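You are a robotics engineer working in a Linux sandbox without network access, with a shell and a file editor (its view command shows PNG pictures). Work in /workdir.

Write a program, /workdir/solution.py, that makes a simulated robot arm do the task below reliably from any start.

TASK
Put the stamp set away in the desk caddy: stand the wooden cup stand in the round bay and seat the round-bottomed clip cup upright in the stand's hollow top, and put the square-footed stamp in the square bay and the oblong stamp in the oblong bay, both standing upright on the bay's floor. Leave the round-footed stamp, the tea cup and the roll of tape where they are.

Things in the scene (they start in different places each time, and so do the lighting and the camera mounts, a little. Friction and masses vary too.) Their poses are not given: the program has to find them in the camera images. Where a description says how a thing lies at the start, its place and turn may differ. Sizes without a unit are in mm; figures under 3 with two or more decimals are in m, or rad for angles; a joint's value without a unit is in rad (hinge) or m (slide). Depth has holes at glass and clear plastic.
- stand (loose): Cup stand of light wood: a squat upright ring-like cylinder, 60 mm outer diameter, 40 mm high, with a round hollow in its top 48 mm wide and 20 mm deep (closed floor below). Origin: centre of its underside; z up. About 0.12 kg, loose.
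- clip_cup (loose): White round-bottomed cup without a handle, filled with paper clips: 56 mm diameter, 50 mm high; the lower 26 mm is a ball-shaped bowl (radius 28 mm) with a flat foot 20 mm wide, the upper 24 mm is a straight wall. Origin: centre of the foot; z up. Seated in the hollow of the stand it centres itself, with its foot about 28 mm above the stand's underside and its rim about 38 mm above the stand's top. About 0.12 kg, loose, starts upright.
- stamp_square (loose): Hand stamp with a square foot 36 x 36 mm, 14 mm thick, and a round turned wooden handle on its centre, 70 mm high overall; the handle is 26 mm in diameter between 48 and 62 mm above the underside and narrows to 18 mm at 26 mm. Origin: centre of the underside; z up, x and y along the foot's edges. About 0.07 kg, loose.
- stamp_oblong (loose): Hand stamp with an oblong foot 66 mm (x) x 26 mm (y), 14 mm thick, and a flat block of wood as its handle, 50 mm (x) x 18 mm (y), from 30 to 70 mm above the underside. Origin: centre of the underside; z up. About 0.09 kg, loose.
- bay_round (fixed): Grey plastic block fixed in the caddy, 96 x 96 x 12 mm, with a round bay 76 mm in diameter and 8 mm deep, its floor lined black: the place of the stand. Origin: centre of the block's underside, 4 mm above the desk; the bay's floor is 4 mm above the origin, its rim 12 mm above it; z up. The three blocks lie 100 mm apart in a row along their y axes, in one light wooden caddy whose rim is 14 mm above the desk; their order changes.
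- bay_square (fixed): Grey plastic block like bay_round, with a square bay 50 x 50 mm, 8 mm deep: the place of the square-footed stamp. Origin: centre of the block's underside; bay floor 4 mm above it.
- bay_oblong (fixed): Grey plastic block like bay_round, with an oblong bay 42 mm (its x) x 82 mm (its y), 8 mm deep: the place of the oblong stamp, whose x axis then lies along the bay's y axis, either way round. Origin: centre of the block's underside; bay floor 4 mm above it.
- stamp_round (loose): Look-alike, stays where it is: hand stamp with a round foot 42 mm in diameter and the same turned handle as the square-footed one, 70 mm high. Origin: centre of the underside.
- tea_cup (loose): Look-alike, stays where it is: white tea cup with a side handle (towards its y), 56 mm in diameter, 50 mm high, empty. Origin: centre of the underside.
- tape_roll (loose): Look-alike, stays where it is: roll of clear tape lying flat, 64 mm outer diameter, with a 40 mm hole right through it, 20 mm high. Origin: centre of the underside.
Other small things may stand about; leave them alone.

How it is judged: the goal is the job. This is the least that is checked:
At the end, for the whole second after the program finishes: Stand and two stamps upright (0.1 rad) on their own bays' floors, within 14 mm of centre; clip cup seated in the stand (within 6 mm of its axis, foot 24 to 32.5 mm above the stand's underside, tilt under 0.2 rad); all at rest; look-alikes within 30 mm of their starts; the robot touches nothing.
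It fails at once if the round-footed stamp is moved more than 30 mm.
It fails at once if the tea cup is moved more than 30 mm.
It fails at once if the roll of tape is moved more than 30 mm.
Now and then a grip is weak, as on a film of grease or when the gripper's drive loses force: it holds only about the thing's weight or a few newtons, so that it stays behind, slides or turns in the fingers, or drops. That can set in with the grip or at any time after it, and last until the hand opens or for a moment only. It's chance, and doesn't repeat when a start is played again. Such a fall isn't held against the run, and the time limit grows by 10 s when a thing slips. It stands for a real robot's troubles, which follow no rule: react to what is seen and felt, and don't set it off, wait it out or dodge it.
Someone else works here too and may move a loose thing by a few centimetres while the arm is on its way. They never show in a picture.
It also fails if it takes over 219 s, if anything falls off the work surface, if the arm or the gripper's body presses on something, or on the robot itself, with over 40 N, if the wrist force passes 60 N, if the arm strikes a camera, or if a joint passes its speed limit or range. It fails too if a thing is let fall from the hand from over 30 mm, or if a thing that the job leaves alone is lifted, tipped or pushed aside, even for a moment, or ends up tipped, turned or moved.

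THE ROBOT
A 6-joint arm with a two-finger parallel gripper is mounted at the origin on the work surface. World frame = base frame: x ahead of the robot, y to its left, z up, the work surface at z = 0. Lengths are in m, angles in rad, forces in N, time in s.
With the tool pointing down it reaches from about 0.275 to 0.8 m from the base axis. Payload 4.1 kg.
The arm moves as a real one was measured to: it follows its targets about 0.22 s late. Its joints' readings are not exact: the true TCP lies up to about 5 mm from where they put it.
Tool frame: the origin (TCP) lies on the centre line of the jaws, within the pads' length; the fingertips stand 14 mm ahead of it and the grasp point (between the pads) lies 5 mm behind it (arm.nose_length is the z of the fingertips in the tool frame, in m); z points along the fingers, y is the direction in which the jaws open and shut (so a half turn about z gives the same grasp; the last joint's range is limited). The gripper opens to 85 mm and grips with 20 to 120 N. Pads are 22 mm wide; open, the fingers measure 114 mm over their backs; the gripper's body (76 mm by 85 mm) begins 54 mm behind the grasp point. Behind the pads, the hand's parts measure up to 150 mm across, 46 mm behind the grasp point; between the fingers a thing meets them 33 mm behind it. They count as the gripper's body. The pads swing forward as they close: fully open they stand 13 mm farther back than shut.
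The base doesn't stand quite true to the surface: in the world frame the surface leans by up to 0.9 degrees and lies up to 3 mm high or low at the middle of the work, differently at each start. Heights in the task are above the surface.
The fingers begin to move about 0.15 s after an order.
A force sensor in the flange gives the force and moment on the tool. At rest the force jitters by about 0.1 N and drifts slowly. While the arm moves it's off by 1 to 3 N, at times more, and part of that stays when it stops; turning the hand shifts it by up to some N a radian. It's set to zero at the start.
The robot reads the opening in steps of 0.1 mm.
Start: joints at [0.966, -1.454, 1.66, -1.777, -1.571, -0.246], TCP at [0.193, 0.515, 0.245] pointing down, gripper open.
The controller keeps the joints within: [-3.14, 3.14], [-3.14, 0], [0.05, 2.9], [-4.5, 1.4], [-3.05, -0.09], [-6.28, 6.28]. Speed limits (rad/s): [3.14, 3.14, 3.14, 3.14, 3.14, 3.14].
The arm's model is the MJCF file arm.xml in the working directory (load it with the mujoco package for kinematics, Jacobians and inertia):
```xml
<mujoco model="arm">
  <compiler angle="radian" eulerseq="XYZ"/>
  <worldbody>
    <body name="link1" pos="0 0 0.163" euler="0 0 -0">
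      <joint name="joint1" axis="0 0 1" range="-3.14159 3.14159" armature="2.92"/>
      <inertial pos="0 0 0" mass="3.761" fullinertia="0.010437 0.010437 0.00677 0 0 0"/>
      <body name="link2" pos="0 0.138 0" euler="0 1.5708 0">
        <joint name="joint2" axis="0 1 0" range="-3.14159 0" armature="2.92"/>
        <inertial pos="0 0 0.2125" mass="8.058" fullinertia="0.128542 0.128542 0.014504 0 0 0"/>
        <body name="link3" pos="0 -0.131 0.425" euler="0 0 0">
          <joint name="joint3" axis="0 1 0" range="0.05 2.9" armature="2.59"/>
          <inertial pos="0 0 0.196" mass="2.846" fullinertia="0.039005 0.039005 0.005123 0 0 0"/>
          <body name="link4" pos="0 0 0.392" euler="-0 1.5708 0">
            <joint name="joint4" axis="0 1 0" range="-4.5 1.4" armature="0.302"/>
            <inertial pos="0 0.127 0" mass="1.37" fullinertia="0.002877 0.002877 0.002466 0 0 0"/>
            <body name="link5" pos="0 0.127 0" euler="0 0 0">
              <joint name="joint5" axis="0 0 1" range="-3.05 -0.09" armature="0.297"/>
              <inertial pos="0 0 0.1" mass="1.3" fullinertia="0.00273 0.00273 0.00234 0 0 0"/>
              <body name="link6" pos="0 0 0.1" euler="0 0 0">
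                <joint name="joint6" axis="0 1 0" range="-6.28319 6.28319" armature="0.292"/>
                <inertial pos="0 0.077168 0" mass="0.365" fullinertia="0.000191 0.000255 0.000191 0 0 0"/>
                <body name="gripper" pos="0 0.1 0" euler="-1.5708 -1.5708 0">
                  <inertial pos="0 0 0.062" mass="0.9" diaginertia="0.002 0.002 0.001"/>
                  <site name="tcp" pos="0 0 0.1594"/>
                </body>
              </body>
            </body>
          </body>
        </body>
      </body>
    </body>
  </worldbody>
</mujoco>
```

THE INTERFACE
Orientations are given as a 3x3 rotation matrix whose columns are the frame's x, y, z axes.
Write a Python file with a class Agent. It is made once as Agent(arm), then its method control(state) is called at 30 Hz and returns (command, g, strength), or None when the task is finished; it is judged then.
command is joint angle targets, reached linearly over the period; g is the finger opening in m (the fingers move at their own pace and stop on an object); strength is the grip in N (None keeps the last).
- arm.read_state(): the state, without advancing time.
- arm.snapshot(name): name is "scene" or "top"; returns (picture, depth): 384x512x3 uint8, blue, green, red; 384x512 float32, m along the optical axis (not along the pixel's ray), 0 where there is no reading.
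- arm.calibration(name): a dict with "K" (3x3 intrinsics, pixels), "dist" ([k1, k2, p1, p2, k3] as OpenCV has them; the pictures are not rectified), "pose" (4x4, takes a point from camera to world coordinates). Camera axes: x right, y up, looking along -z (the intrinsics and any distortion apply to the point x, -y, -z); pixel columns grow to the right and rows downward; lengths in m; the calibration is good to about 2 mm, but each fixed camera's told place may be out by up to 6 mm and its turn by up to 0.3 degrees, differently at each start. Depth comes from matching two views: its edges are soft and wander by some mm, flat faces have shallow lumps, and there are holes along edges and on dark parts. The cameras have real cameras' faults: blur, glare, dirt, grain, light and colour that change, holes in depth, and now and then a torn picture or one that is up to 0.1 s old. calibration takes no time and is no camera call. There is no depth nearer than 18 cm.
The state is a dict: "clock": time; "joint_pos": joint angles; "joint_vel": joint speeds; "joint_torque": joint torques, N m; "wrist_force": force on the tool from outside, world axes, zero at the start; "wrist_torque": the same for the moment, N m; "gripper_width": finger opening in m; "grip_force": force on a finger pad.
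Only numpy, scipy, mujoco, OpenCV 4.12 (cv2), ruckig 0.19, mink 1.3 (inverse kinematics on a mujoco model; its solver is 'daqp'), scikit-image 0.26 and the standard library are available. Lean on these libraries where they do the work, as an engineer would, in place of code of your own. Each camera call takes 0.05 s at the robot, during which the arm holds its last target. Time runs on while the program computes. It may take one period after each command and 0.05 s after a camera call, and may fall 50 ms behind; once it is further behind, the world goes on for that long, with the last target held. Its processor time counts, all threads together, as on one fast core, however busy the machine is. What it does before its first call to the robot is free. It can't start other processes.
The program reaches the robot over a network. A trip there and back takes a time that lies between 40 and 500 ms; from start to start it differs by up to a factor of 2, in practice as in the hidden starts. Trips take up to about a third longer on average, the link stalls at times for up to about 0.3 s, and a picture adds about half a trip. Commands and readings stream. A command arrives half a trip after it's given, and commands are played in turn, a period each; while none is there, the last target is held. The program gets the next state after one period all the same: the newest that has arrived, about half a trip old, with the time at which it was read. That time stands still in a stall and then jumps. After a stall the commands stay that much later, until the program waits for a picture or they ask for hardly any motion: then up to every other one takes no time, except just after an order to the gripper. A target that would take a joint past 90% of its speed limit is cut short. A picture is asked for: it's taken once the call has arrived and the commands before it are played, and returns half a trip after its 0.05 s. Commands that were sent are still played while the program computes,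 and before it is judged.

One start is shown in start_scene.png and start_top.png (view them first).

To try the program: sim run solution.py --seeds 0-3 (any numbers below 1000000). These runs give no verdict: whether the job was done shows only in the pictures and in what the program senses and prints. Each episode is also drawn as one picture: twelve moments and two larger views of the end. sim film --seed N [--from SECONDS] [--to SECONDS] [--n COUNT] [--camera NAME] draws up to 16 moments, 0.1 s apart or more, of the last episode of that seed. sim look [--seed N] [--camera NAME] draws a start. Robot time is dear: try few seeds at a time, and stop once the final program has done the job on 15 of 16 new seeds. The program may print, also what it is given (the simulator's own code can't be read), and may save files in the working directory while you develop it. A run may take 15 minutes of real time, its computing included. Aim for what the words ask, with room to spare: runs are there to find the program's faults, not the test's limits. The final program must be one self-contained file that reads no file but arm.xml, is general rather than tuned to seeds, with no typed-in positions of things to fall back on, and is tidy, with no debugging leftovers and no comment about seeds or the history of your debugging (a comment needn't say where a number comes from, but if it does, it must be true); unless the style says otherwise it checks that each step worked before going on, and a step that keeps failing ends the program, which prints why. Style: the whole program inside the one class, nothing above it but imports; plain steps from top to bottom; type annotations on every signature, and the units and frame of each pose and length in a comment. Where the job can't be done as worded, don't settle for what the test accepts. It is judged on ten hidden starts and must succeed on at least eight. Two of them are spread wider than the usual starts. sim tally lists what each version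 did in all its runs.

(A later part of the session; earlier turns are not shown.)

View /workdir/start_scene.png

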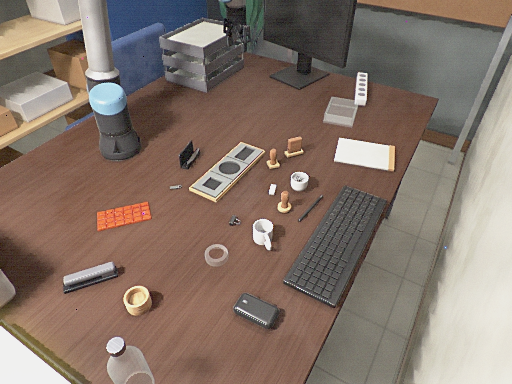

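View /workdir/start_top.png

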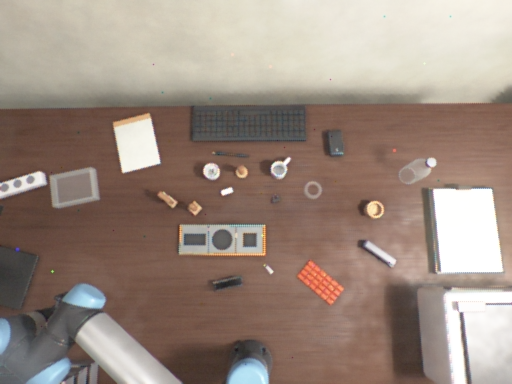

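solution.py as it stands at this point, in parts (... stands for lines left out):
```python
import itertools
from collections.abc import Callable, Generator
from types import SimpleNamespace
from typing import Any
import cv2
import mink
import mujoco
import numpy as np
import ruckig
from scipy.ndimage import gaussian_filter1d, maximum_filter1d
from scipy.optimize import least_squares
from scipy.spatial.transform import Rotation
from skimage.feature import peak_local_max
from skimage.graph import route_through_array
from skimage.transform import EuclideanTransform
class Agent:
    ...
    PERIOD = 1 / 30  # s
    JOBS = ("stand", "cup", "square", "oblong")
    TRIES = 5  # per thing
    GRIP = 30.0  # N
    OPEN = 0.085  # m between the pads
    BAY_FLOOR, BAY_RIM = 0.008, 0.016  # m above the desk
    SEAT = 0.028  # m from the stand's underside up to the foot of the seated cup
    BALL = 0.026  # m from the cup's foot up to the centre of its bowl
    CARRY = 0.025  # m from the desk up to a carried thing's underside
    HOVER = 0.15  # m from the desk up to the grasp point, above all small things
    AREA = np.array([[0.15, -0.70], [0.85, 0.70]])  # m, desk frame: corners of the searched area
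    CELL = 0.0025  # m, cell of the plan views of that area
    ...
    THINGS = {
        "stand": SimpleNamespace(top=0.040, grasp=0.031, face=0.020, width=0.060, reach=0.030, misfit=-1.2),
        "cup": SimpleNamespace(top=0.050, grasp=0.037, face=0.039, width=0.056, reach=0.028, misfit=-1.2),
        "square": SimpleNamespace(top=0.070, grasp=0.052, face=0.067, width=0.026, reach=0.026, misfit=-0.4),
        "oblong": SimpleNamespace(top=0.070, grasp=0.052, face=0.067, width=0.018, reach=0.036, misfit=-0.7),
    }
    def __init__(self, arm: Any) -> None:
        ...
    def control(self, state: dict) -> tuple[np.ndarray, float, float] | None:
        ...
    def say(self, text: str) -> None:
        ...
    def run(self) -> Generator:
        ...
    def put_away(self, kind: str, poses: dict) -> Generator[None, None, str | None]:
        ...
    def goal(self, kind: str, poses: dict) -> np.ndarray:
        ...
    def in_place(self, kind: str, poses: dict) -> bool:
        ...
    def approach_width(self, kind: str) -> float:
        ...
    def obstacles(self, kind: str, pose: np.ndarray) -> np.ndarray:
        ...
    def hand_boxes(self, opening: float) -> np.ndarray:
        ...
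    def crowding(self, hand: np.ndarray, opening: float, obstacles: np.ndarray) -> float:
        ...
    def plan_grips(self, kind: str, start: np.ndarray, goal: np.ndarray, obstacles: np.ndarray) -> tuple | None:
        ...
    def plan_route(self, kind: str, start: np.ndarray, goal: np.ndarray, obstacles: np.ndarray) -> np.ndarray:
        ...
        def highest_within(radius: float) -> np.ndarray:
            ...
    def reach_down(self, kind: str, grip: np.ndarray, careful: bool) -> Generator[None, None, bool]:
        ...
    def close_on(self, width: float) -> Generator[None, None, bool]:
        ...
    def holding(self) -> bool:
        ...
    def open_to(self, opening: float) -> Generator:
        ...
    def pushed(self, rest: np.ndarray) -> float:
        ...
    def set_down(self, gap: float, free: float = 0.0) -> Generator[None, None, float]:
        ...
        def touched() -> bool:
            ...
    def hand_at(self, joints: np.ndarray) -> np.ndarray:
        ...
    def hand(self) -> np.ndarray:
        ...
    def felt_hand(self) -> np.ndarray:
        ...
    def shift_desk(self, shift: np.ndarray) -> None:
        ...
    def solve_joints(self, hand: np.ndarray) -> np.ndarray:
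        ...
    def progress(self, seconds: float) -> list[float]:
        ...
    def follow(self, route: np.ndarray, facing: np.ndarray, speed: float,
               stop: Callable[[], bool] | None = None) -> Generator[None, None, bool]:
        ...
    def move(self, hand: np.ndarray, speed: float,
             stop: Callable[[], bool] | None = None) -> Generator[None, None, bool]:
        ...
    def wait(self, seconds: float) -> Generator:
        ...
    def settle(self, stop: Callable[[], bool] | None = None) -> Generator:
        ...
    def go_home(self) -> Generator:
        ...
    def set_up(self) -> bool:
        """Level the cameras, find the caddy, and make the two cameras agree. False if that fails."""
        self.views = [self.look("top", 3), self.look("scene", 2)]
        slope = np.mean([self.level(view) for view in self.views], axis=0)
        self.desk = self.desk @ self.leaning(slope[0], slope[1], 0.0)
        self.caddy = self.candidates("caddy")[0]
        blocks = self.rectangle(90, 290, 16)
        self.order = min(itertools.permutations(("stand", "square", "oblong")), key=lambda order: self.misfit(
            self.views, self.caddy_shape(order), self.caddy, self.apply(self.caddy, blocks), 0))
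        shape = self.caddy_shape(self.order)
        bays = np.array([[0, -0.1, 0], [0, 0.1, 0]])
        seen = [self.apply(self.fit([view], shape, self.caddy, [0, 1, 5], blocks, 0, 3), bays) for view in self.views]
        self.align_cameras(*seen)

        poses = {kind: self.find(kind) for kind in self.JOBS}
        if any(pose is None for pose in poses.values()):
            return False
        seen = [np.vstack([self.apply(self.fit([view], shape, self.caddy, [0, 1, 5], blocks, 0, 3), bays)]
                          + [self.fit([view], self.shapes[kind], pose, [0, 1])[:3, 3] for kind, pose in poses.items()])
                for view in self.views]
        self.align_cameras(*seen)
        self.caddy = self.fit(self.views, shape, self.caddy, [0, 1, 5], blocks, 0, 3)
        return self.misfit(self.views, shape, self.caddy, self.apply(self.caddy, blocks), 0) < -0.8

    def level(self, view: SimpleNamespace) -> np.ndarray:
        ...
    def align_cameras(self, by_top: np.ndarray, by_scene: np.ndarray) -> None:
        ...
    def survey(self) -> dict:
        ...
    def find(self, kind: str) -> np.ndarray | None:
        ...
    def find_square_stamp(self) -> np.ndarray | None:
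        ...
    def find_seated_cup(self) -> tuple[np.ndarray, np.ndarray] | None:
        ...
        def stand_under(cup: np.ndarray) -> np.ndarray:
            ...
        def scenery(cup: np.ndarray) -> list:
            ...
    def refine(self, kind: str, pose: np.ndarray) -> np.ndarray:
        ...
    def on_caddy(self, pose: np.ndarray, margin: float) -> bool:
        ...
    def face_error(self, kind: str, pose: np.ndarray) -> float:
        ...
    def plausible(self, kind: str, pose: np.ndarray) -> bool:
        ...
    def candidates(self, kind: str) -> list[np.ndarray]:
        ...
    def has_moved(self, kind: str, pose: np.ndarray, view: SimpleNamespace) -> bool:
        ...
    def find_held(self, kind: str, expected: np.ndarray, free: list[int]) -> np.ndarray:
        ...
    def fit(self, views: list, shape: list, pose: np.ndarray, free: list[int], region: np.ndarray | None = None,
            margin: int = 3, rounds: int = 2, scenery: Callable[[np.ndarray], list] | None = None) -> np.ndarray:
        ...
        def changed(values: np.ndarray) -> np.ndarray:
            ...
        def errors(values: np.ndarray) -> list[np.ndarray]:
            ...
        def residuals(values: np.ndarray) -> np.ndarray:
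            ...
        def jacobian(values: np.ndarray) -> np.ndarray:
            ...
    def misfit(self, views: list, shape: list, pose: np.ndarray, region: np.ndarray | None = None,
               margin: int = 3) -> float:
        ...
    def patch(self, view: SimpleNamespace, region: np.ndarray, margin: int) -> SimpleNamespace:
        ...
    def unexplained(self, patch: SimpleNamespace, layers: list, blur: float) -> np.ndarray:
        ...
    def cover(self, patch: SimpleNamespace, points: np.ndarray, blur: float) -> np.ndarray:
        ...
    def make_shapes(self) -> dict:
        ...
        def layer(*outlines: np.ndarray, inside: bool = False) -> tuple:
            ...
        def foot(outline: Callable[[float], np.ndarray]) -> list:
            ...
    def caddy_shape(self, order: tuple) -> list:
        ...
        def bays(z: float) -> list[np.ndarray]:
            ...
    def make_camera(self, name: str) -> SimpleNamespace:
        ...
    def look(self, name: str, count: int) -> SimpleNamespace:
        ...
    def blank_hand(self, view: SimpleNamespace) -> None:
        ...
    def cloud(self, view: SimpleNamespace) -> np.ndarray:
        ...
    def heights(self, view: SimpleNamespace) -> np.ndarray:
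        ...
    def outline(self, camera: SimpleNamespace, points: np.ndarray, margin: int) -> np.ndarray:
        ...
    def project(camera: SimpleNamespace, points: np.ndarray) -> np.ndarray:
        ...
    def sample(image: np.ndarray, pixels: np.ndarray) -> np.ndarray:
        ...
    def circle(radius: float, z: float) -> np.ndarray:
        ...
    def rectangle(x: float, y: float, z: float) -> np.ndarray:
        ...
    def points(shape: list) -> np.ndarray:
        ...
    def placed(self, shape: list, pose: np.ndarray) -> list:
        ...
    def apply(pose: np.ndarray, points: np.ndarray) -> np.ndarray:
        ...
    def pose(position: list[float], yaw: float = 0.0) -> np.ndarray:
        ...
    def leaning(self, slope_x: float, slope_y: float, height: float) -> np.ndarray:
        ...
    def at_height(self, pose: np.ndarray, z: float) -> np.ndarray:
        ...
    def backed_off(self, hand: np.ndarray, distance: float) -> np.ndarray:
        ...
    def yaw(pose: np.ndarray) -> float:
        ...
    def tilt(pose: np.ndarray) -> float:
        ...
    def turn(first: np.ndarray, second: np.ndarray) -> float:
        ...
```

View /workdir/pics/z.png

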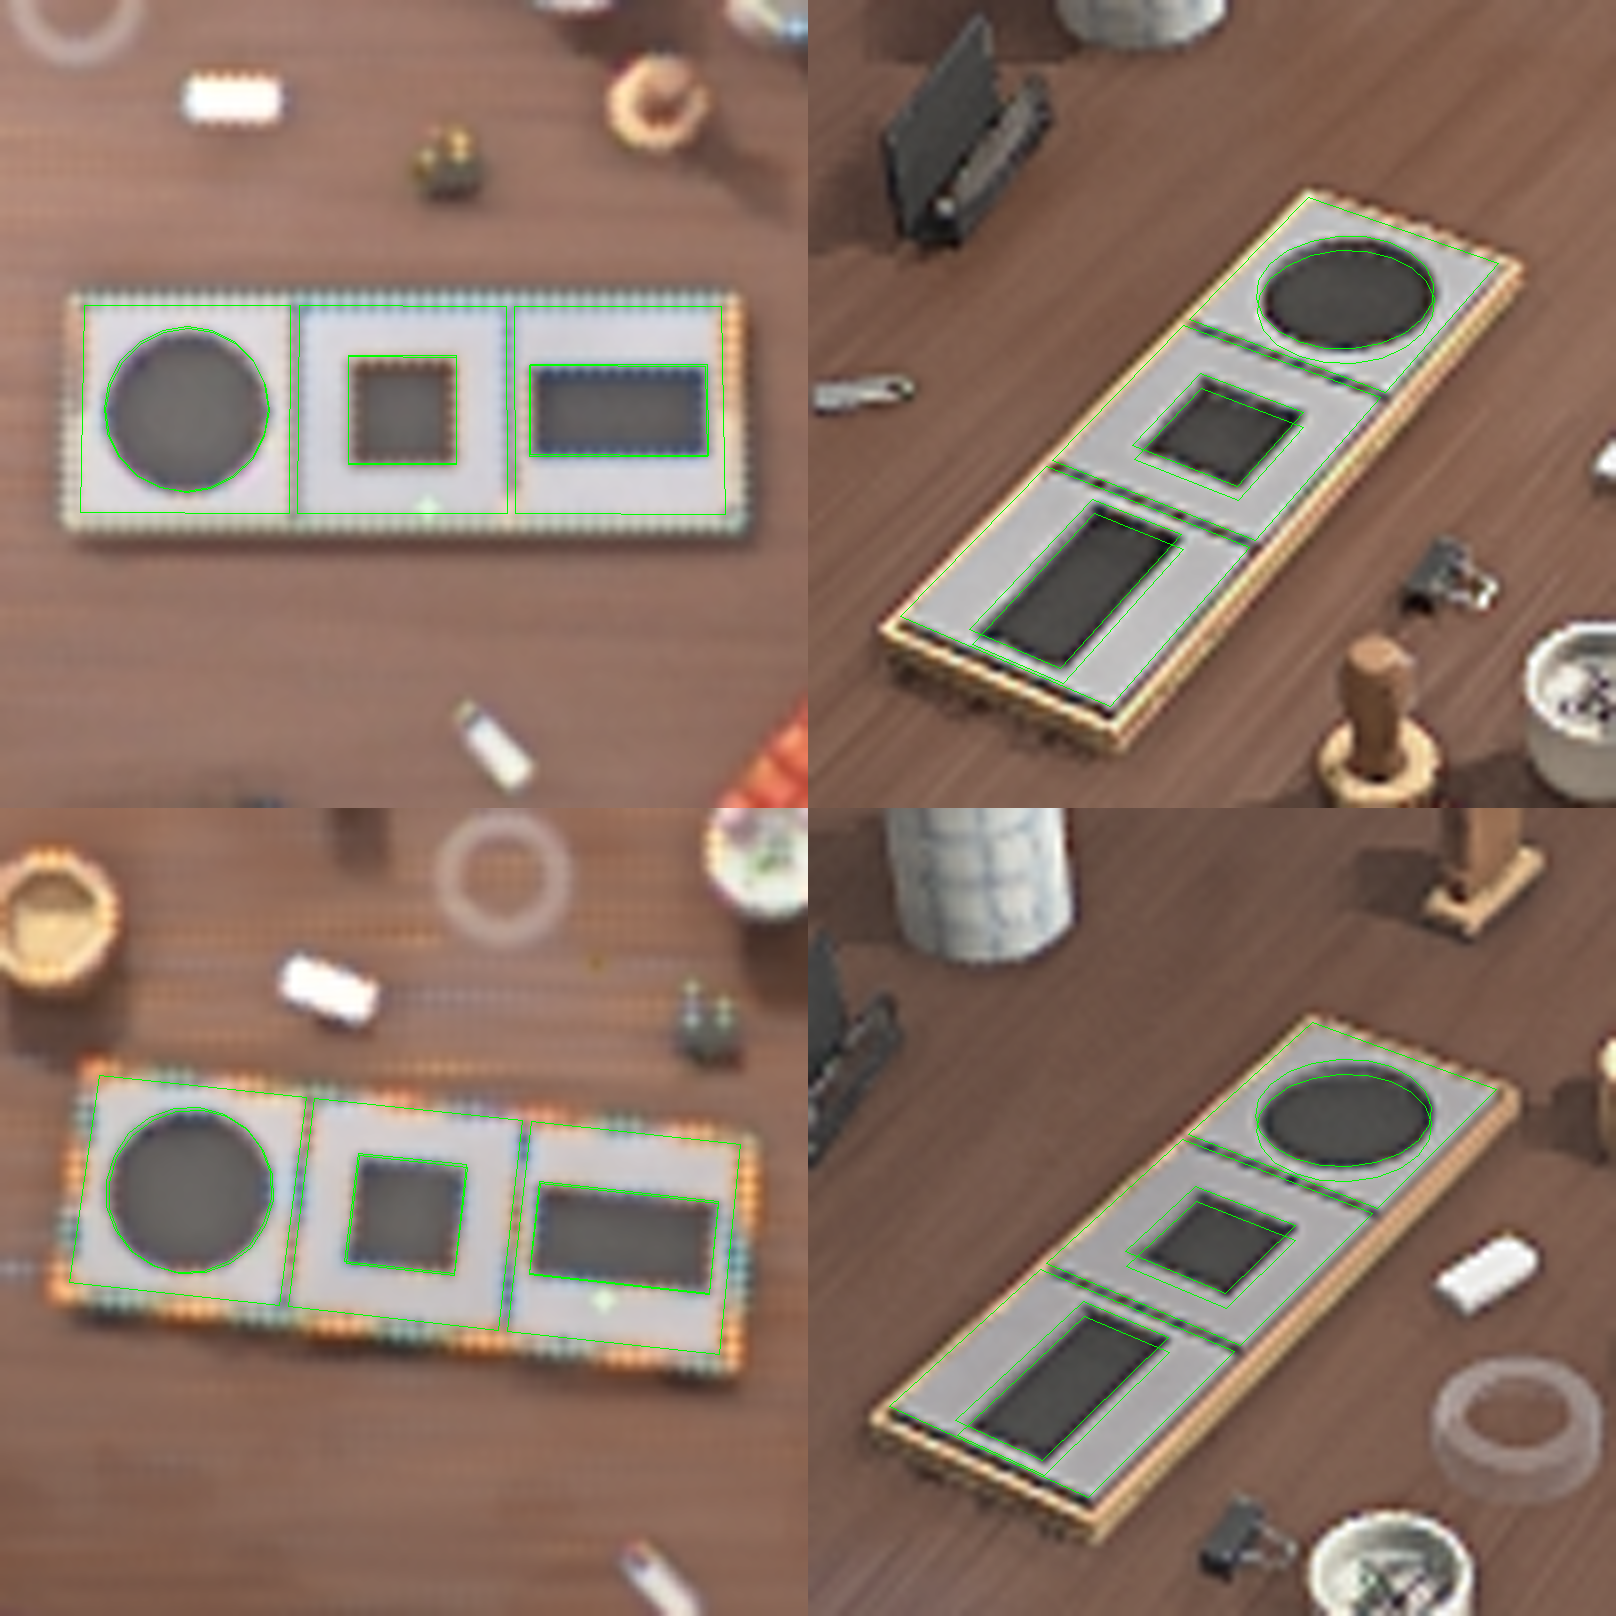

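```bash
cd /workdir; python - <<'E'
s=open('solution.py').read()
s=s.replace("""        self.align_cameras(*seen)

        poses""","""        for view, points in zip(self.views, seen):
            view.camera.pose = self.pose(np.mean(seen, axis=(0, 1)) - points.mean(axis=0)) @ view.camera.pose

        poses""")
open('solution.py','w').write(s)
E
cat > wrap.txt <<'E'


import pickle, time as _t
_Base = Agent
class _Arm:
    def __init__(s, arm, log): s.a=arm; s.log=log; s.nose_length=arm.nose_length
    def calibration(s,n):
        c=s.a.calibration(n); s.log['cal'][n]=c; return c
    def read_state(s): return s.a.read_state()
    def snapshot(s,n):
        r=s.a.snapshot(n); s.log['shots'].append((n,len(s.log['ticks']),r)); return r
class Agent(_Base):
    def __init__(self, arm):
        self.log={'cal':{},'shots':[],'ticks':[],'said':[]}
        self.tag=str(int(_t.time()*1000)%10**8)
        print('log',self.tag)
        super().__init__(_Arm(arm,self.log))
        self.f=open(f'/workdir/logs/{self.tag}.pkl','wb'); pickle.dump(self.log['cal'],self.f); self.n=0
    def control(self, state):
        r=super().control(state)
        self.log['ticks'].append(0)
        for sh in self.log['shots']: pickle.dump(('shot',sh),self.f)
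        self.log['shots'].clear()
        pickle.dump(('tick',state,r),self.f); self.f.flush()
        return r
E
mkdir -p logs; cat > go.sh <<'E'
cat solution.py wrap.txt > dev.py; sim run dev.py --seeds $1
E
sh go.sh 0-1
```

```text
seed 0: stopped at 127.38 s: the program stopped with an error, or used up its computing time (127.38 s, 15.36 s of it while the program computed)
  peaks (forces smoothed over 0.04 s; joint_speed as a share of its limit): {'wrist_N': 48.02, 'joint_speed': 0.65}
  printed:
    Traceback (most recent call last):
      File "/workdir/dev.py", line 898, in control
        for sh in self.log['shots']: pickle.dump(('shot',sh),self.f)
                                     ~~~~~~~~~~~^^^^^^^^^^^^^^^^^^^^
    OSError: [Errno 27] File too large
    log 19620409
      3.2 s  DBG roundness [-0.92, 0.39]
      3.2 s  DBG align [[-0.0, -0.0], [0.2, -0.0], [0.6, -1.4], [1.3, -0.7], [-0.5, 1.0], [0.1, -0.3]]
      3.2 s  DBG roundness [-0.92, 0.39]
      3.2 s  DBG stand err [ -44.2 -439.7   -8. ] tilt 0.000 yaw -171.5
      3.2 s  DBG cup err [  27.8 -527.6  -36. ] tilt 0.000 yaw 0.0
      3.2 s  DBG square err [-71.5 127.5  -8. ] tilt 0.000 yaw -102.4
      3.2 s  DBG oblong err [-141.1  165.8   -8. ] tilt 0.000 yaw 130.1
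      3.2 s  DBG plan stand cost 0.5 grips 2
     10.0 s  DBG moved [ 1.8 -2.7] new 0 misfit -0.78 -0.52
     15.3 s  DBG grip 59.4 31.8 F [ 2.  -1.7  5.2]
     22.0 s  DBG grip 58.9 32.5 F [-7.7 -2.4  4.4]
     22.7 s  DBG shift [-6.8  6.5]
     22.7 s  DBG route len 440 z 0.033 0.033 0.032
     24.9 s  DBG sag -7.0
     30.1 s  DBG at bay [-7.2  8.6  0. ] 0.0
     32.7 s  DBG touch [-0.8 -1.   3.6]
     34.1 s  DBG early 10.6
     34.1 s  stand: set down
     39.7 s  DBG roundness [-0.84, 0.38]
     39.7 s  DBG square err [-71.5 127.5  -8. ] tilt 0.000 yaw -102.5
     39.7 s  DBG oblong err [-141.   165.9   -8. ] tilt 0.000 yaw 130.0
     39.7 s  stand: not found
     42.8 s  DBG roundness [-0.87, 0.39]
     42.8 s  DBG square err [-71.4 127.5  -8. ] tilt 0.000 yaw -102.5
     42.8 s  DBG oblong err [-141.   165.9   -8. ] tilt 0.000 yaw 130.1
     42.8 s  stand: not found
     46.1 s  DBG roundness [-0.89, 0.39]
     46.1 s  DBG square err [-71.5 127.4  -8. ] tilt 0.000 yaw -102.2
     46.1 s  DBG oblong err [-141.1  165.7   -8. ] tilt 0.000 yaw 130.2
     46.1 s  stand: not found
     49.1 s  DBG roundness [-0.89, 0.38]
     49.1 s  DBG square err [-71.5 127.5  -8. ] tilt 0.000 yaw -102.3
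     49.1 s  DBG oblong err [-141.1  165.7   -8. ] tilt 0.000 yaw 130.1
     49.1 s  stand: not found
     52.1 s  DBG roundness [-0.86, 0.37]
     52.1 s  DBG square err [-71.4 127.5  -8. ] tilt 0.000 yaw -102.3
     52.1 s  DBG oblong err [-141.   165.9   -8. ] tilt 0.000 yaw 130.0
     52.1 s  DBG plan square cost 0.2 grips 1
     57.2 s  DBG moved [0.2 0. ] new 0 misfit -1.39 -1.39
     60.7 s  DBG grip 24.4 29.2 F [-7.7 -1.   2.9]
     60.7 s  DBG route len 170 z 0.025 0.034 0.034
     62.6 s  DBG sag 2.8
     65.3 s  DBG at bay [2.6 1.6 0. ] -3.7
     70.6 s  DBG touch [-0.7  1.   5. ]
     72.0 s  DBG early 0.4
     72.0 s  square: set down
     78.0 s  DBG roundness [-0.27, 0.39]
     78.0 s  DBG square err [-0.6 -4.7 -1.2] tilt 0.072 yaw -91.8
     78.0 s  DBG oblong err [-140.9  166.    -8. ] tilt 0.000 yaw 130.0
     78.0 s  DBG plan oblong cost 1.7 grips 1
     82.7 s  DBG moved [ 0.5 -1.5] new 0 misfit -1.38 -1.14
     86.2 s  DBG grip 17.7 31.8 F [ 3.3 -2.2  2.2]
     86.2 s  DBG route len 200 z 0.025 0.036 0.036
     88.2 s  DBG sag -4.8
     91.4 s  DBG at bay [-3.2  5.2  0. ] 1.5
     94.5 s  DBG touch [-1.2 -0.   3.6]
     95.9 s  DBG early 9.2
     95.9 s  oblong: set down
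    100.5 s  DBG roundness [-0.33, 0.41]
    100.5 s  DBG square err [-0.8 -4.4 -1.1] tilt 0.064 yaw -91.9
    100.5 s  DBG oblong err [-8.5 -7.1 -0.3] tilt 0.083 yaw -176.0
    100.5 s  DBG plan oblong cost 1.0 grips 1
    105.3 s  DBG moved [1.  0.5] new 0 misfit -0.77 -0.77
    108.8 s  DBG grip 21.1 27.8 F [ 6.5 -0.2 -0. ]
    108.8 s  DBG route len 25 z 0.033 0.033 0.033
    110.7 s  DBG sag 30.2
    111.7 s  DBG touch [-0.  -0.3 -0. ]
    112.9 s  oblong: slipped while being lifted
    117.6 s  DBG roundness [-0.27, 0.4]
    117.6 s  DBG square err [-0.9 -4.5 -1.3] tilt 0.064 yaw -91.7
    117.6 s  oblong: not found
    120.8 s  DBG roundness [-0.27, 0.38]
    120.8 s  DBG square err [-0.7 -4.5 -1.1] tilt 0.075 yaw -92.2
    120.8 s  oblong: not found
    124.0 s  DBG roundness [-0.31, 0.36]
    124.0 s  DBG square err [-0.8 -4.5 -1.1] tilt 0.072 yaw -92.1
    124.0 s  oblong: not found
    127.2 s  DBG roundness [-0.29, 0.37]
    127.2 s  DBG square err [-0.8 -4.5 -1. ] tilt 0.072 yaw -92.2
    127.2 s  Giving up on stand, cup, oblong after 5 tries.
seed 1: stopped at 97.64 s: the force at the wrist passed 60 N (97.64 s, 9.92 s of it while the program computed)
  peaks (forces smoothed over 0.04 s; joint_speed as a share of its limit): {'wrist_N': 60.38, 'joint_speed': 0.55}
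  printed:
    log 19620466
      3.3 s  DBG roundness [-0.68, 0.89]
      3.3 s  DBG align [[-0.0, -0.0], [0.5, 0.0], [1.3, 0.2], [-1.0, 0.8], [-0.2, 1.3], [-0.5, -0.2]]
      3.3 s  DBG roundness [-0.71, 0.89]
      3.3 s  DBG stand err [  81.8 -233.4   -8. ] tilt 0.000 yaw -7.6
      3.3 s  DBG cup err [-57.9 633.7 -36. ] tilt 0.000 yaw 0.0
      3.3 s  DBG square err [ 213.3 -214.3   -8. ] tilt 0.000 yaw 33.9
      3.3 s  DBG oblong err [  -0.9 -190.7   -8. ] tilt 0.000 yaw -109.1
      3.3 s  DBG plan stand cost 0.5 grips 2
     10.2 s  DBG moved [ 2.  -1.5] new 0 misfit -1.87 -1.14
     15.6 s  DBG grip 59.8 30.9 F [-1.8  0.3  7.6]
     22.4 s  DBG grip 58.3 32.4 F [1.1 7.1 5.5]
     23.1 s  DBG shift [1.3 0.6]
     23.1 s  DBG route len 235 z 0.025 0.032 0.032
     25.0 s  DBG sag 0.5
     28.4 s  DBG at bay [-4.2  1.9 -0. ] 0.0
     33.5 s  DBG touch [-1.4  0.1  4.4]
     34.9 s  DBG early 0.4
     34.9 s  stand: set down
     40.9 s  DBG roundness [-0.74, 0.85]
     40.9 s  DBG square err [ 213.3 -214.4   -8. ] tilt 0.000 yaw 33.9
     40.9 s  DBG oblong err [  -0.9 -190.7   -8. ] tilt 0.000 yaw -109.2
     40.9 s  stand: not found
     44.0 s  DBG roundness [-0.72, 0.87]
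     44.0 s  DBG square err [ 213.3 -214.4   -8. ] tilt 0.000 yaw 33.9
     44.0 s  DBG oblong err [  -0.9 -190.7   -8. ] tilt 0.000 yaw -109.2
     44.0 s  stand: not found
     47.2 s  DBG roundness [-0.72, 0.87]
     47.2 s  DBG square err [ 213.3 -214.3   -8. ] tilt 0.000 yaw 33.9
     47.2 s  DBG oblong err [  -1.  -190.7   -8. ] tilt 0.000 yaw 70.8
     47.2 s  stand: not found
     50.5 s  DBG roundness [-0.7, 0.88]
     50.5 s  DBG square err [ 213.3 -214.3   -8. ] tilt 0.000 yaw 33.9
     50.5 s  DBG oblong err [  -1.  -190.7   -8. ] tilt 0.000 yaw 70.8
     50.5 s  stand: not found
     53.7 s  DBG roundness [-0.73, 0.89]
     53.7 s  DBG square err [ 213.3 -214.4   -8. ] tilt 0.000 yaw 34.0
     53.7 s  DBG oblong err [  -0.9 -190.7   -8. ] tilt 0.000 yaw -109.1
     53.7 s  DBG plan square cost 0.5 grips 1
     58.4 s  DBG moved [ 0.1 -0.4] new 0 misfit -1.67 -1.46
     61.9 s  DBG grip 24.7 29.4 F [2.2 5.5 2.2]
     61.9 s  DBG route len 315 z 0.025 0.032 0.032
     63.9 s  DBG sag 2.9
     67.7 s  DBG at bay [-1.3 -4.8  0. ] 10.9
     73.0 s  DBG touch [-0.   0.4  4.7]
     74.3 s  DBG early 0.2
     74.3 s  square: set down
     78.9 s  DBG roundness [-0.23, 0.87]
     78.9 s  DBG square err [-1.8 -3.8  1.2] tilt 0.043 yaw 2.6
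     78.9 s  DBG oblong err [  -0.9 -190.7   -8. ] tilt 0.000 yaw -109.2
     78.9 s  DBG plan oblong cost 1.4 grips 1
     83.5 s  DBG moved [0.4 0.4] new 0 misfit -1.24 -1.60
     87.0 s  DBG grip 17.6 34.6 F [-7.   0.1  1. ]
     87.0 s  DBG route len 210 z 0.025 0.035 0.035
     89.0 s  DBG sag 2.4
     92.0 s  DBG at bay [-2.6 -2.6  0. ] 4.2
     97.1 s  DBG touch [-2.3  1.2  5.1]
seed 0 drawn, picture: /workdir/pics/film_14_0.png
seed 1 drawn, picture: /workdir/pics/film_14_1.png
2 run
```

View /workdir/pics/film_14_0.png

```bash
cd /workdir; ls -la logs; python -c "import matplotlib; print(1)"; cat > lg.py <<'E'
import pickle,numpy as np,mujoco,cv2
m=mujoco.MjModel.from_xml_path('arm.xml');dd=mujoco.MjData(m)
def fk(q):
    dd.qpos[:]=q;mujoco.mj_kinematics(m,dd);return dd.site_xpos[0].copy()
def rd(tag):
    f=open(f'logs/{tag}.pkl','rb');cal=pickle.load(f);T=[];S=[]
    try:
        while 1:
            r=pickle.load(f)
            if r[0]=='tick':T.append(r[1:])
            else:
                n,i,im=r[1]
                if isinstance(im[0],bytes): im=(cv2.imdecode(np.frombuffer(im[0],'u1'),1),cv2.imdecode(np.frombuffer(im[1],'u1'),-1).astype('f4')/5000)
                S.append((n,i,im))
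    except Exception as e: pass
    return cal,T,S
def show(T,t0,t1,step=1):
    for s,r in [x for x in T if t0<=x[0]['clock']<=t1][::step]:
        if r: print(f"{s['clock']:.2f} cmd {(fk(r[0])*1e3).round(1)} g {r[1]*1e3:.0f} | err {((fk(s['joint_pos'])-fk(r[0]))*1e3).round(2)} z {fk(s['joint_pos'])[2]*1e3:.2f} F {s['wrist_force'].round(1)} w {s['gripper_width']*1e3:.1f} gf {s['grip_force']:.0f}")
E
python -c "
from lg import *
c,T,S=rd(19620466);show(T,94.5,98,2);print();show(T,13.5,17.5,3);print();show(T,29,35.5,4)"
```

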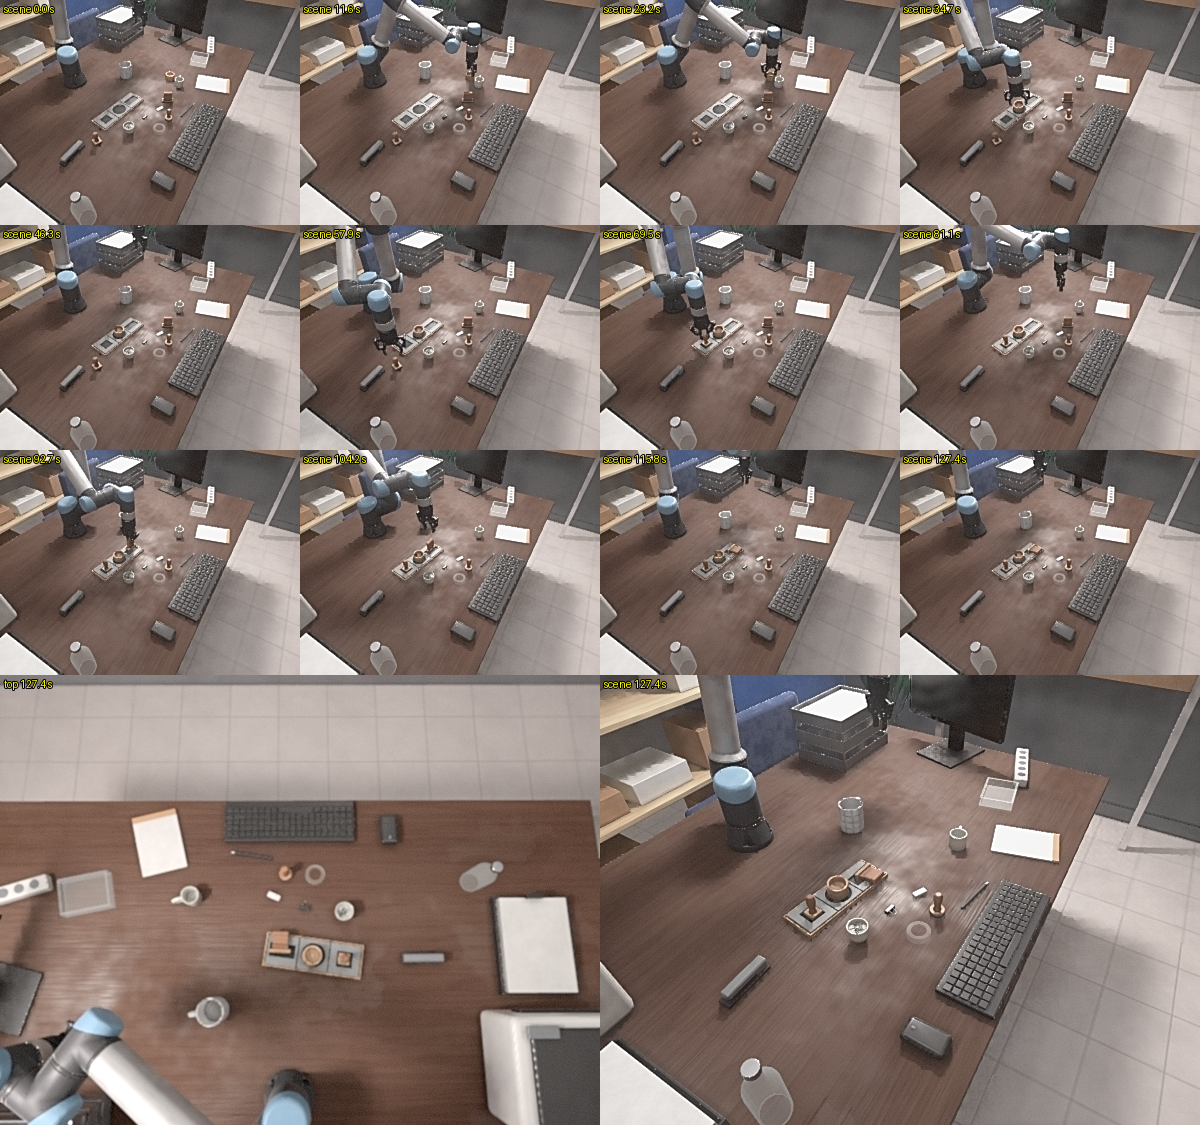

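```text
total 111228
drwxr-xr-x 2 agent agent     4096 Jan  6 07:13 .
drwxr-xr-x 5 agent agent     4096 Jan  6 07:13 ..
-rw-r--r-- 1 agent agent 67108864 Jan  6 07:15 19620409.pkl
-rw-r--r-- 1 agent agent 46778093 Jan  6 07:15 19620466.pkl
94.53 cmd [436.  164.1  64.5] g 0 | err [-0.03 -0.01  2.52] z 67.01 F [-7.5  6.2 -0.1] w 17.6 gf 34
94.62 cmd [436.  164.1  64.2] g 0 | err [-0.03 -0.01  2.6 ] z 66.82 F [-7.7  6.1 -0.3] w 17.6 gf 34
94.69 cmd [436.  164.1  64. ] g 0 | err [-0.02 -0.01  2.7 ] z 66.66 F [-7.5  6.4 -0.5] w 17.6 gf 34
94.76 cmd [436.  164.1  63.7] g 0 | err [-0.03 -0.01  2.76] z 66.45 F [-7.6  6.  -0.5] w 17.6 gf 34
94.81 cmd [436.  164.1  63.4] g 0 | err [-0.03 -0.01  2.85] z 66.28 F [-7.4  6.4 -0.3] w 17.6 gf 34
94.89 cmd [436.  164.1  63.2] g 0 | err [-0.03 -0.01  2.82] z 65.98 F [-7.4  6.6  0. ] w 17.6 gf 34
94.97 cmd [436.  164.1  62.9] g 0 | err [-0.03 -0.01  2.8 ] z 65.70 F [-7.4  6.6 -0.2] w 17.6 gf 34
95.03 cmd [436.  164.1  62.6] g 0 | err [-0.03 -0.01  2.81] z 65.44 F [-7.1  6.4 -0. ] w 17.6 gf 34
95.08 cmd [436.  164.1  62.4] g 0 | err [-0.03 -0.01  2.88] z 65.24 F [-7.   6.5  0.1] w 17.6 gf 34
95.13 cmd [436.  164.1  62.1] g 0 | err [-0.03 -0.01  2.94] z 65.04 F [-7.1  6.6 -0. ] w 17.6 gf 34
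95.23 cmd [436.  164.1  61.8] g 0 | err [-0.03 -0.01  2.81] z 64.65 F [-7.3  6.6 -0.2] w 17.6 gf 34
95.29 cmd [436.  164.1  61.6] g 0 | err [-0.03 -0.01  2.85] z 64.41 F [-7.4  6.3 -0. ] w 17.6 gf 34
95.35 cmd [436.  164.1  61.3] g 0 | err [-0.03 -0.01  2.88] z 64.18 F [-7.5  6.5  0. ] w 17.6 gf 34
95.42 cmd [436.  164.1  61. ] g 0 | err [-0.03 -0.    2.85] z 63.89 F [-7.9  6.2 -0.3] w 17.6 gf 34
95.50 cmd [436.  164.1  60.8] g 0 | err [-0.03 -0.01  2.81] z 63.58 F [-7.4  6.2 -0.5] w 17.6 gf 34
95.56 cmd [436.  164.1  60.5] g 0 | err [-0.03 -0.01  2.85] z 63.35 F [-7.8  6.  -0.6] w 17.6 gf 34
95.63 cmd [436.  164.1  60.2] g 0 | err [-0.03 -0.01  2.81] z 63.05 F [-7.7  5.8 -0.4] w 17.6 gf 34
95.68 cmd [436.  164.1  60. ] g 0 | err [-0.03 -0.01  2.88] z 62.86 F [-7.5  6.  -0.7] w 17.6 gf 34
95.77 cmd [436.  164.1  59.7] g 0 | err [-0.03 -0.01  2.82] z 62.52 F [-7.8  5.9 -0.8] w 17.6 gf 34
95.81 cmd [436.  164.1  59.4] g 0 | err [-0.03 -0.01  2.92] z 62.36 F [-7.5  6.1 -0.7] w 17.6 gf 34
95.89 cmd [436.  164.1  59.2] g 0 | err [-0.02 -0.01  2.85] z 62.03 F [-7.5  6.  -0.5] w 17.6 gf 34
95.93 cmd [435.9 164.1  58.9] g 0 | err [-0.03 -0.01  2.95] z 61.86 F [-7.2  6.2 -0.5] w 17.6 gf 34
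96.00 cmd [435.9 164.1  58.6] g 0 | err [-0.02 -0.01  2.95] z 61.60 F [-7.6  6.2 -0.3] w 17.6 gf 34
96.07 cmd [435.9 164.1  58.4] g 0 | err [-0.03 -0.01  2.95] z 61.33 F [-7.7  6.  -0.7] w 17.6 gf 34
96.12 cmd [435.9 164.1  58.1] g 0 | err [-0.03 -0.01  3.01] z 61.13 F [-7.6  6.  -0.7] w 17.6 gf 34
96.23 cmd [435.9 164.1  57.8] g 0 | err [-0.03 -0.01  2.82] z 60.67 F [-7.7  5.9 -0.8] w 17.6 gf 34
96.30 cmd [435.9 164.1  57.6] g 0 | err [-0.03 -0.01  2.81] z 60.40 F [-7.7  6.2 -0.5] w 17.6 gf 34
96.35 cmd [435.9 164.1  57.3] g 0 | err [-0.03 -0.01  2.88] z 60.20 F [-8.   6.4 -0.7] w 17.6 gf 34
96.40 cmd [435.9 164.1  57.1] g 0 | err [-0.03 -0.01  2.95] z 60.00 F [-7.8  6.7 -0.7] w 17.6 gf 34
96.50 cmd [435.9 164.1  56.8] g 0 | err [-0.03 -0.01  2.81] z 59.60 F [-7.5  6.6 -0.5] w 17.6 gf 34
96.57 cmd [435.9 164.1  56.5] g 0 | err [-0.03 -0.01  2.82] z 59.34 F [-7.5  6.5 -0.2] w 17.6 gf 34
96.62 cmd [435.9 164.1  56.3] g 0 | err [-0.03 -0.01  2.85] z 59.10 F [-7.9  6.3 -0.4] w 17.6 gf 34
96.70 cmd [435.9 164.1  56. ] g 0 | err [-0.03 -0.01  2.81] z 58.80 F [-7.6  6.3 -0.4] w 17.6 gf 34
96.76 cmd [435.9 164.1  55.7] g 0 | err [-0.03 -0.01  2.85] z 58.57 F [-7.6  6.4 -0.5] w 17.6 gf 34
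96.83 cmd [435.9 164.1  55.5] g 0 | err [-0.03 -0.01  2.85] z 58.31 F [-7.4  6.3 -0.4] w 17.6 gf 34
96.89 cmd [435.9 164.1  55.2] g 0 | err [-0.03 -0.01  2.85] z 58.04 F [-7.6  6.5 -0.1] w 17.6 gf 34
96.96 cmd [435.9 164.1  54.9] g 0 | err [-0.03 -0.01  2.85] z 57.78 F [-7.5  6.5  0. ] w 17.6 gf 34
97.03 cmd [435.9 164.1  54.7] g 0 | err [-0.03 -0.01  2.81] z 57.47 F [-7.7  6.1 -0.1] w 17.6 gf 34
97.08 cmd [435.9 164.1  54.4] g 0 | err [-0.04 -0.01  2.88] z 57.27 F [-7.6  6.3  0.1] w 17.6 gf 34
97.17 cmd [435.9 164.1  54.4] g 0 | err [0.03 0.07 2.69] z 57.13 F [-11.7   7.    9.8] w 17.6 gf 36
97.23 cmd [435.9 164.1  54.7] g 0 | err [0.06 0.1  2.33] z 57.07 F [-15.1   6.5  16.5] w 17.6 gf 37
97.28 cmd [435.9 164.1  55.4] g 0 | err [0.07 0.1  1.64] z 57.03 F [-17.1   6.3  21. ] w 17.6 gf 37
97.33 cmd [435.9 164.1  56.2] g 0 | err [0.1  0.11 0.82] z 57.00 F [-20.4   6.   26.9] w 17.6 gf 38

13.52 cmd [ 559.5 -156.    33.1] g 85 | err [ 0.06 -0.    4.02] z 37.11 F [-0.4  0.2  0.9] w 85.0 gf 0
13.62 cmd [ 559.5 -156.    32.9] g 85 | err [ 0.06 -0.01  3.63] z 36.52 F [-0.5 -0.2  0.3] w 85.0 gf 0
13.70 cmd [ 559.5 -156.    32.8] g 85 | err [ 0.05 -0.    3.18] z 36.03 F [-0.5 -0.1  0.1] w 85.0 gf 0
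13.81 cmd [ 559.5 -156.    32.8] g 85 | err [ 0.03 -0.    2.56] z 35.38 F [-0.1 -0.1 -0. ] w 85.0 gf 0
13.90 cmd [ 559.5 -156.    32.4] g 85 | err [ 0.04 -0.    2.44] z 34.83 F [-0.5  0.2  0.1] w 85.0 gf 0
14.02 cmd [ 559.4 -156.    31.1] g 85 | err [0.04 0.   3.03] z 34.16 F [-0.4 -0.1  0. ] w 85.0 gf 0
14.11 cmd [ 559.4 -156.    29.2] g 85 | err [ 0.06 -0.    4.49] z 33.69 F [-0.5 -0.2  0.5] w 85.0 gf 0
14.22 cmd [ 559.4 -156.    27.2] g 85 | err [ 0.09 -0.01  6.1 ] z 33.27 F [-0.2 -0.1  0.2] w 85.0 gf 0
14.28 cmd [ 559.4 -156.    25.6] g 85 | err [ 0.1  -0.01  7.47] z 33.10 F [-0.5  0.1  0.5] w 85.0 gf 0
14.42 cmd [ 559.3 -156.    24.9] g 85 | err [ 0.12 -0.02  7.95] z 32.90 F [-0.8 -0.1  0.1] w 85.0 gf 0
14.50 cmd [ 559.3 -156.    24.8] g 85 | err [ 0.12 -0.02  7.84] z 32.69 F [-0.8  0.2  0.1] w 85.0 gf 0
14.57 cmd [ 559.3 -156.    24.8] g 0 | err [ 0.12 -0.02  7.45] z 32.30 F [-0.8 -0.1  0.4] w 85.0 gf 0
14.72 cmd [ 559.3 -156.    24.8] g 0 | err [ 0.1  -0.02  5.67] z 30.52 F [-0.4 -0.3  0.7] w 85.0 gf 0
14.80 cmd [ 559.3 -156.    24.8] g 0 | err [ 0.07 -0.02  4.27] z 29.12 F [-0.5 -0.2  0.4] w 85.0 gf 0
14.91 cmd [ 559.3 -156.    24.8] g 0 | err [ 0.03 -0.    2.55] z 27.40 F [-0.9  0.   0.6] w 85.0 gf 0
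15.00 cmd [ 559.3 -156.    24.8] g 0 | err [0.01 0.   1.42] z 26.27 F [-0.3 -0.7  0.4] w 85.0 gf 0
15.09 cmd [ 559.3 -156.    24.8] g 0 | err [-0.01  0.01  0.69] z 25.54 F [-0.5 -0.7  0.7] w 85.0 gf 0
15.22 cmd [ 559.3 -156.    24.8] g 0 | err [-0.    0.    0.24] z 25.09 F [-0.7 -0.4  0.3] w 75.0 gf 0
15.31 cmd [ 559.3 -156.    24.8] g 0 | err [ 0.08 -0.04  0.19] z 25.04 F [ 0.2 -0.6  0.8] w 62.2 gf 0
15.42 cmd [ 559.3 -156.    24.8] g 0 | err [ 0.26 -0.13  0.5 ] z 25.35 F [-1.6  0.1  7.3] w 59.8 gf 31
15.51 cmd [ 559.3 -156.    24.8] g 0 | err [ 0.26 -0.13  0.5 ] z 25.35 F [-1.9  0.4  7.6] w 59.8 gf 31
15.61 cmd [ 559.3 -156.    24.8] g 85 | err [ 0.26 -0.13  0.5 ] z 25.35 F [-1.8  0.3  7.6] w 59.8 gf 31
15.71 cmd [ 559.3 -156.    24.8] g 85 | err [ 0.26 -0.13  0.5 ] z 25.35 F [-2.2  0.4  7.5] w 59.8 gf 31
15.80 cmd [ 559.3 -156.    24.8] g 85 | err [ 0.26 -0.13  0.5 ] z 25.35 F [-1.8  0.2  7.5] w 59.8 gf 31
15.88 cmd [ 559.3 -156.    24.8] g 85 | err [ 0.26 -0.13  0.5 ] z 25.35 F [-1.9  0.2  7.6] w 59.8 gf 31
16.02 cmd [ 559.3 -156.    24.8] g 85 | err [ 0.26 -0.13  0.5 ] z 25.35 F [-1.8  0.2  7.7] w 59.8 gf 31
16.10 cmd [ 559.3 -156.    24.8] g 85 | err [ 0.26 -0.13  0.5 ] z 25.35 F [-1.8  0.3  7.8] w 59.8 gf 31
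16.22 cmd [ 559.3 -156.    24.8] g 85 | err [ 0.25 -0.13  0.49] z 25.34 F [-0.1 -1.   0.3] w 60.4 gf 12
16.30 cmd [ 559.3 -156.    24.8] g 85 | err [ 0.02 -0.01  0.08] z 24.93 F [-0.6  0.   0.1] w 71.4 gf 0
16.42 cmd [ 559.3 -156.    25. ] g 85 | err [-0.    0.   -0.17] z 24.86 F [-0.4 -0.1  0.2] w 84.7 gf 0
16.51 cmd [ 559.4 -156.    27.6] g 85 | err [-0.04  0.01 -2.79] z 24.85 F [-0.6 -0.4  0.2] w 85.0 gf 0
16.61 cmd [ 559.5 -156.    35.4] g 85 | err [ -0.15   0.02 -10.59] z 24.85 F [-0.7 -0.2  0.2] w 85.0 gf 0
16.69 cmd [ 559.7 -156.1   48.8] g 85 | err [ -0.35   0.05 -23.97] z 24.85 F [-0.6 -0.3  0.4] w 85.0 gf 0
16.82 cmd [ 559.9 -156.1   66.3] g 85 | err [ -0.6    0.08 -41.43] z 24.85 F [-0.9 -0.3  0.5] w 85.0 gf 0
16.91 cmd [ 560.2 -156.1   84.3] g 85 | err [ -0.87   0.11 -59.49] z 24.85 F [-0.7 -0.3  0. ] w 85.0 gf 0
17.02 cmd [ 560.4 -156.2   99.4] g 85 | err [ -1.12   0.16 -74.29] z 25.11 F [-0.6 -0.4  0.1] w 85.0 gf 0
17.10 cmd [ 560.6 -156.2  109.1] g 85 | err [ -1.27   0.19 -82.77] z 26.30 F [-0.7  0.1 -0.5] w 85.0 gf 0
17.20 cmd [ 560.6 -156.2  113.2] g 85 | err [ -1.3    0.21 -82.69] z 30.55 F [-0.6  0.1 -1.4] w 85.0 gf 0
17.30 cmd [ 560.6 -156.2  113.8] g 85 | err [ -1.12   0.16 -76.16] z 37.68 F [-0.4 -0.5 -1.4] w 85.0 gf 0
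17.42 cmd [ 560.6 -156.2  113.8] g 85 | err [ -0.87   0.08 -63.31] z 50.53 F [-0.6 -0.2 -1.3] w 85.0 gf 0

29.01 cmd [449.   65.   48.2] g 0 | err [ 0.05 -0.   10.76] z 58.91 F [ 1.8  6.8 -1.6] w 58.3 gf 32
29.13 cmd [449.   65.   46.2] g 0 | err [ 9.000e-02 -1.000e-02  1.264e+01] z 58.82 F [ 1.8  6.7 -1.7] w 58.3 gf 32
29.26 cmd [449.   65.   45.9] g 0 | err [ 1.000e-01 -1.000e-02  1.221e+01] z 58.08 F [ 1.3  6.8 -1.5] w 58.3 gf 32
29.41 cmd [449.   65.   45.9] g 0 | err [ 8.000e-02 -1.000e-02  1.002e+01] z 55.89 F [ 1.3  7.3 -1.4] w 58.3 gf 32
29.54 cmd [449.   65.   45.9] g 0 | err [ 0.04 -0.    6.99] z 52.86 F [ 1.7  7.1 -1.1] w 58.3 gf 32
29.68 cmd [449.   65.   45.9] g 0 | err [-0.04  0.01  3.5 ] z 49.36 F [ 1.7  7.4 -1.5] w 58.3 gf 32
29.82 cmd [449.   65.   45.9] g 0 | err [-0.1   0.02  1.31] z 47.17 F [ 1.   7.1 -1.7] w 58.3 gf 32
29.95 cmd [449.   65.   45.9] g 0 | err [-0.11  0.02  0.37] z 46.23 F [ 1.6  7.3 -1.5] w 58.3 gf 32
30.07 cmd [449.   65.   45.8] g 0 | err [-0.11  0.02  0.12] z 45.92 F [ 1.3  7.1 -0.8] w 58.3 gf 32
30.21 cmd [449.   65.   45.6] g 0 | err [-0.09  0.01  0.26] z 45.82 F [ 1.1  7.3 -1.3] w 58.3 gf 32
30.34 cmd [449.   65.   45.1] g 0 | err [-0.09  0.01  0.68] z 45.78 F [ 1.   7.5 -1.2] w 58.3 gf 32
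30.48 cmd [449.   65.   44.6] g 0 | err [-0.08  0.01  1.2 ] z 45.78 F [ 1.3  7.5 -0.9] w 58.3 gf 32
30.62 cmd [449.  65.  44.] g 0 | err [-0.08  0.01  1.71] z 45.76 F [ 1.2  7.3 -1. ] w 58.3 gf 32
30.75 cmd [449.   65.   43.5] g 0 | err [-0.06  0.01  2.16] z 45.67 F [ 1.   7.5 -1.1] w 58.3 gf 32
30.87 cmd [448.9  65.   43. ] g 0 | err [-0.06  0.01  2.49] z 45.47 F [ 1.2  7.2 -1.1] w 58.3 gf 32
31.01 cmd [448.9  65.   42.5] g 0 | err [-0.06  0.01  2.62] z 45.07 F [ 1.3  7.2 -1.1] w 58.3 gf 32
31.15 cmd [448.9  65.   41.9] g 0 | err [-0.06  0.01  2.68] z 44.60 F [ 1.1  7.6 -1.3] w 58.3 gf 32
31.28 cmd [448.9  65.   41.4] g 0 | err [-0.06  0.01  2.71] z 44.09 F [ 1.1  6.8 -1. ] w 58.3 gf 32
31.39 cmd [448.9  65.   40.9] g 0 | err [-0.05  0.01  2.82] z 43.68 F [ 1.1  7.1 -1.1] w 58.3 gf 32
31.55 cmd [448.9  65.1  40.3] g 0 | err [-0.06  0.01  2.72] z 43.05 F [ 1.1  6.8 -0.9] w 58.3 gf 32
31.68 cmd [448.9  65.1  39.8] g 0 | err [-0.06  0.01  2.76] z 42.56 F [ 1.   7.3 -1.3] w 58.3 gf 32
31.81 cmd [448.9  65.1  39.3] g 0 | err [-0.06  0.01  2.79] z 42.06 F [ 0.8  7.3 -1.4] w 58.3 gf 32
31.94 cmd [448.9  65.1  38.7] g 0 | err [-0.06  0.01  2.81] z 41.54 F [ 1.   7.5 -1.4] w 58.3 gf 32
32.08 cmd [448.9  65.1  38.2] g 0 | err [-0.06  0.01  2.82] z 41.02 F [ 0.9  7.4 -1.2] w 58.3 gf 32
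32.21 cmd [448.9  65.1  37.7] g 0 | err [-0.05  0.01  2.83] z 40.50 F [ 0.9  7.2 -1.1] w 58.3 gf 32
32.34 cmd [448.9  65.1  37.1] g 0 | err [-0.06  0.01  2.82] z 39.96 F [ 1.1  7.4 -1.1] w 58.3 gf 32
32.47 cmd [448.9  65.1  36.6] g 0 | err [-0.06  0.01  2.86] z 39.47 F [ 1.   7.4 -0.7] w 58.3 gf 32
32.61 cmd [448.8  65.1  36.1] g 0 | err [-0.05  0.01  2.83] z 38.90 F [ 0.9  7.2 -0.9] w 58.3 gf 32
32.75 cmd [448.8  65.1  35.5] g 0 | err [-0.06  0.01  2.79] z 38.34 F [ 0.7  6.9 -0.8] w 58.3 gf 32
32.87 cmd [448.8  65.1  35. ] g 0 | err [-0.06  0.01  2.86] z 37.87 F [ 1.3  7.3 -1. ] w 58.3 gf 32
33.01 cmd [448.8  65.1  34.5] g 0 | err [-0.06  0.01  2.83] z 37.31 F [ 0.9  7.3 -0.8] w 58.3 gf 32
33.15 cmd [448.8  65.1  33.9] g 0 | err [-0.06  0.01  2.79] z 36.74 F [ 0.9  7.1 -0.9] w 58.3 gf 32
33.23 cmd [448.8  65.1  33.4] g 0 | err [-0.06  0.01  2.99] z 36.41 F [ 0.9  7.1 -0.9] w 58.3 gf 32
33.42 cmd [448.8  65.1  32.9] g 0 | err [-0.05  0.01  2.79] z 35.68 F [ 1.   7.1 -1.3] w 58.3 gf 32
33.55 cmd [448.8  65.1  32.7] g 0 | err [ 0.06 -0.01  2.62] z 35.28 F [-0.1  7.7  5. ] w 58.3 gf 33
33.67 cmd [448.8  65.1  33.6] g 0 | err [ 0.38 -0.06  1.59] z 35.18 F [-1.8  7.7 13.2] w 58.3 gf 34
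33.80 cmd [448.8  65.1  35. ] g 0 | err [ 0.69 -0.11  0.1 ] z 35.07 F [-3.3  7.8 21.5] w 58.3 gf 35
33.95 cmd [448.8  65.1  35.3] g 0 | err [ 1.07 -0.16 -0.36] z 34.95 F [-5.6  7.9 31.2] w 58.3 gf 35
34.07 cmd [448.8  65.1  35.3] g 0 | err [ 1.37 -0.2  -0.45] z 34.86 F [-6.8  7.9 38.6] w 58.3 gf 36
34.19 cmd [448.8  65.1  35.3] g 74 | err [ 1.53 -0.22 -0.46] z 34.85 F [-6.5  8.3 38.7] w 58.3 gf 36
34.35 cmd [448.8  65.1  35.3] g 74 | err [ 1.38 -0.2  -0.23] z 35.07 F [ 4.9  6.7 13.6] w 58.3 gf 34
34.48 cmd [448.8  65.1  35.3] g 74 | err [ 0.64 -0.12 -0.09] z 35.22 F [2.7 6.7 5.4] w 58.3 gf 33
34.62 cmd [448.8  65.1  35.3] g 74 | err [ 0.23 -0.05 -0.02] z 35.28 F [1.8 7.3 2.3] w 58.3 gf 33
34.75 cmd [448.8  65.1  35.3] g 74 | err [ 0.1  -0.03  0.01] z 35.32 F [1.7 7.1 0.8] w 58.3 gf 33
34.88 cmd [448.8  65.1  35.3] g 74 | err [ 0.    0.   -0.02] z 35.28 F [1.4 7.1 0.3] w 68.8 gf 0
35.02 cmd [448.9  65.1  36.8] g 74 | err [-0.02  0.   -1.47] z 35.30 F [1.6 7.1 0.2] w 74.4 gf 0
35.14 cmd [449.   65.   46.1] g 74 | err [ -0.16   0.02 -10.8 ] z 35.31 F [1.6 7.2 0.1] w 74.4 gf 0
35.28 cmd [449.3  65.   65.4] g 74 | err [ -0.44   0.06 -30.12] z 35.31 F [1.4 7.1 0.3] w 74.4 gf 0
35.41 cmd [449.6  65.   90.8] g 74 | err [ -0.8    0.1  -55.53] z 35.31 F [1.6 7.  0.3] w 74.4 gf 0
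Traceback (most recent call last):
  File "<string>", line 1, in <module>
    import matplotlib; print(1)
    ^^^^^^^^^^^^^^^^^
ModuleNotFoundError: No module named 'matplotlib'
```

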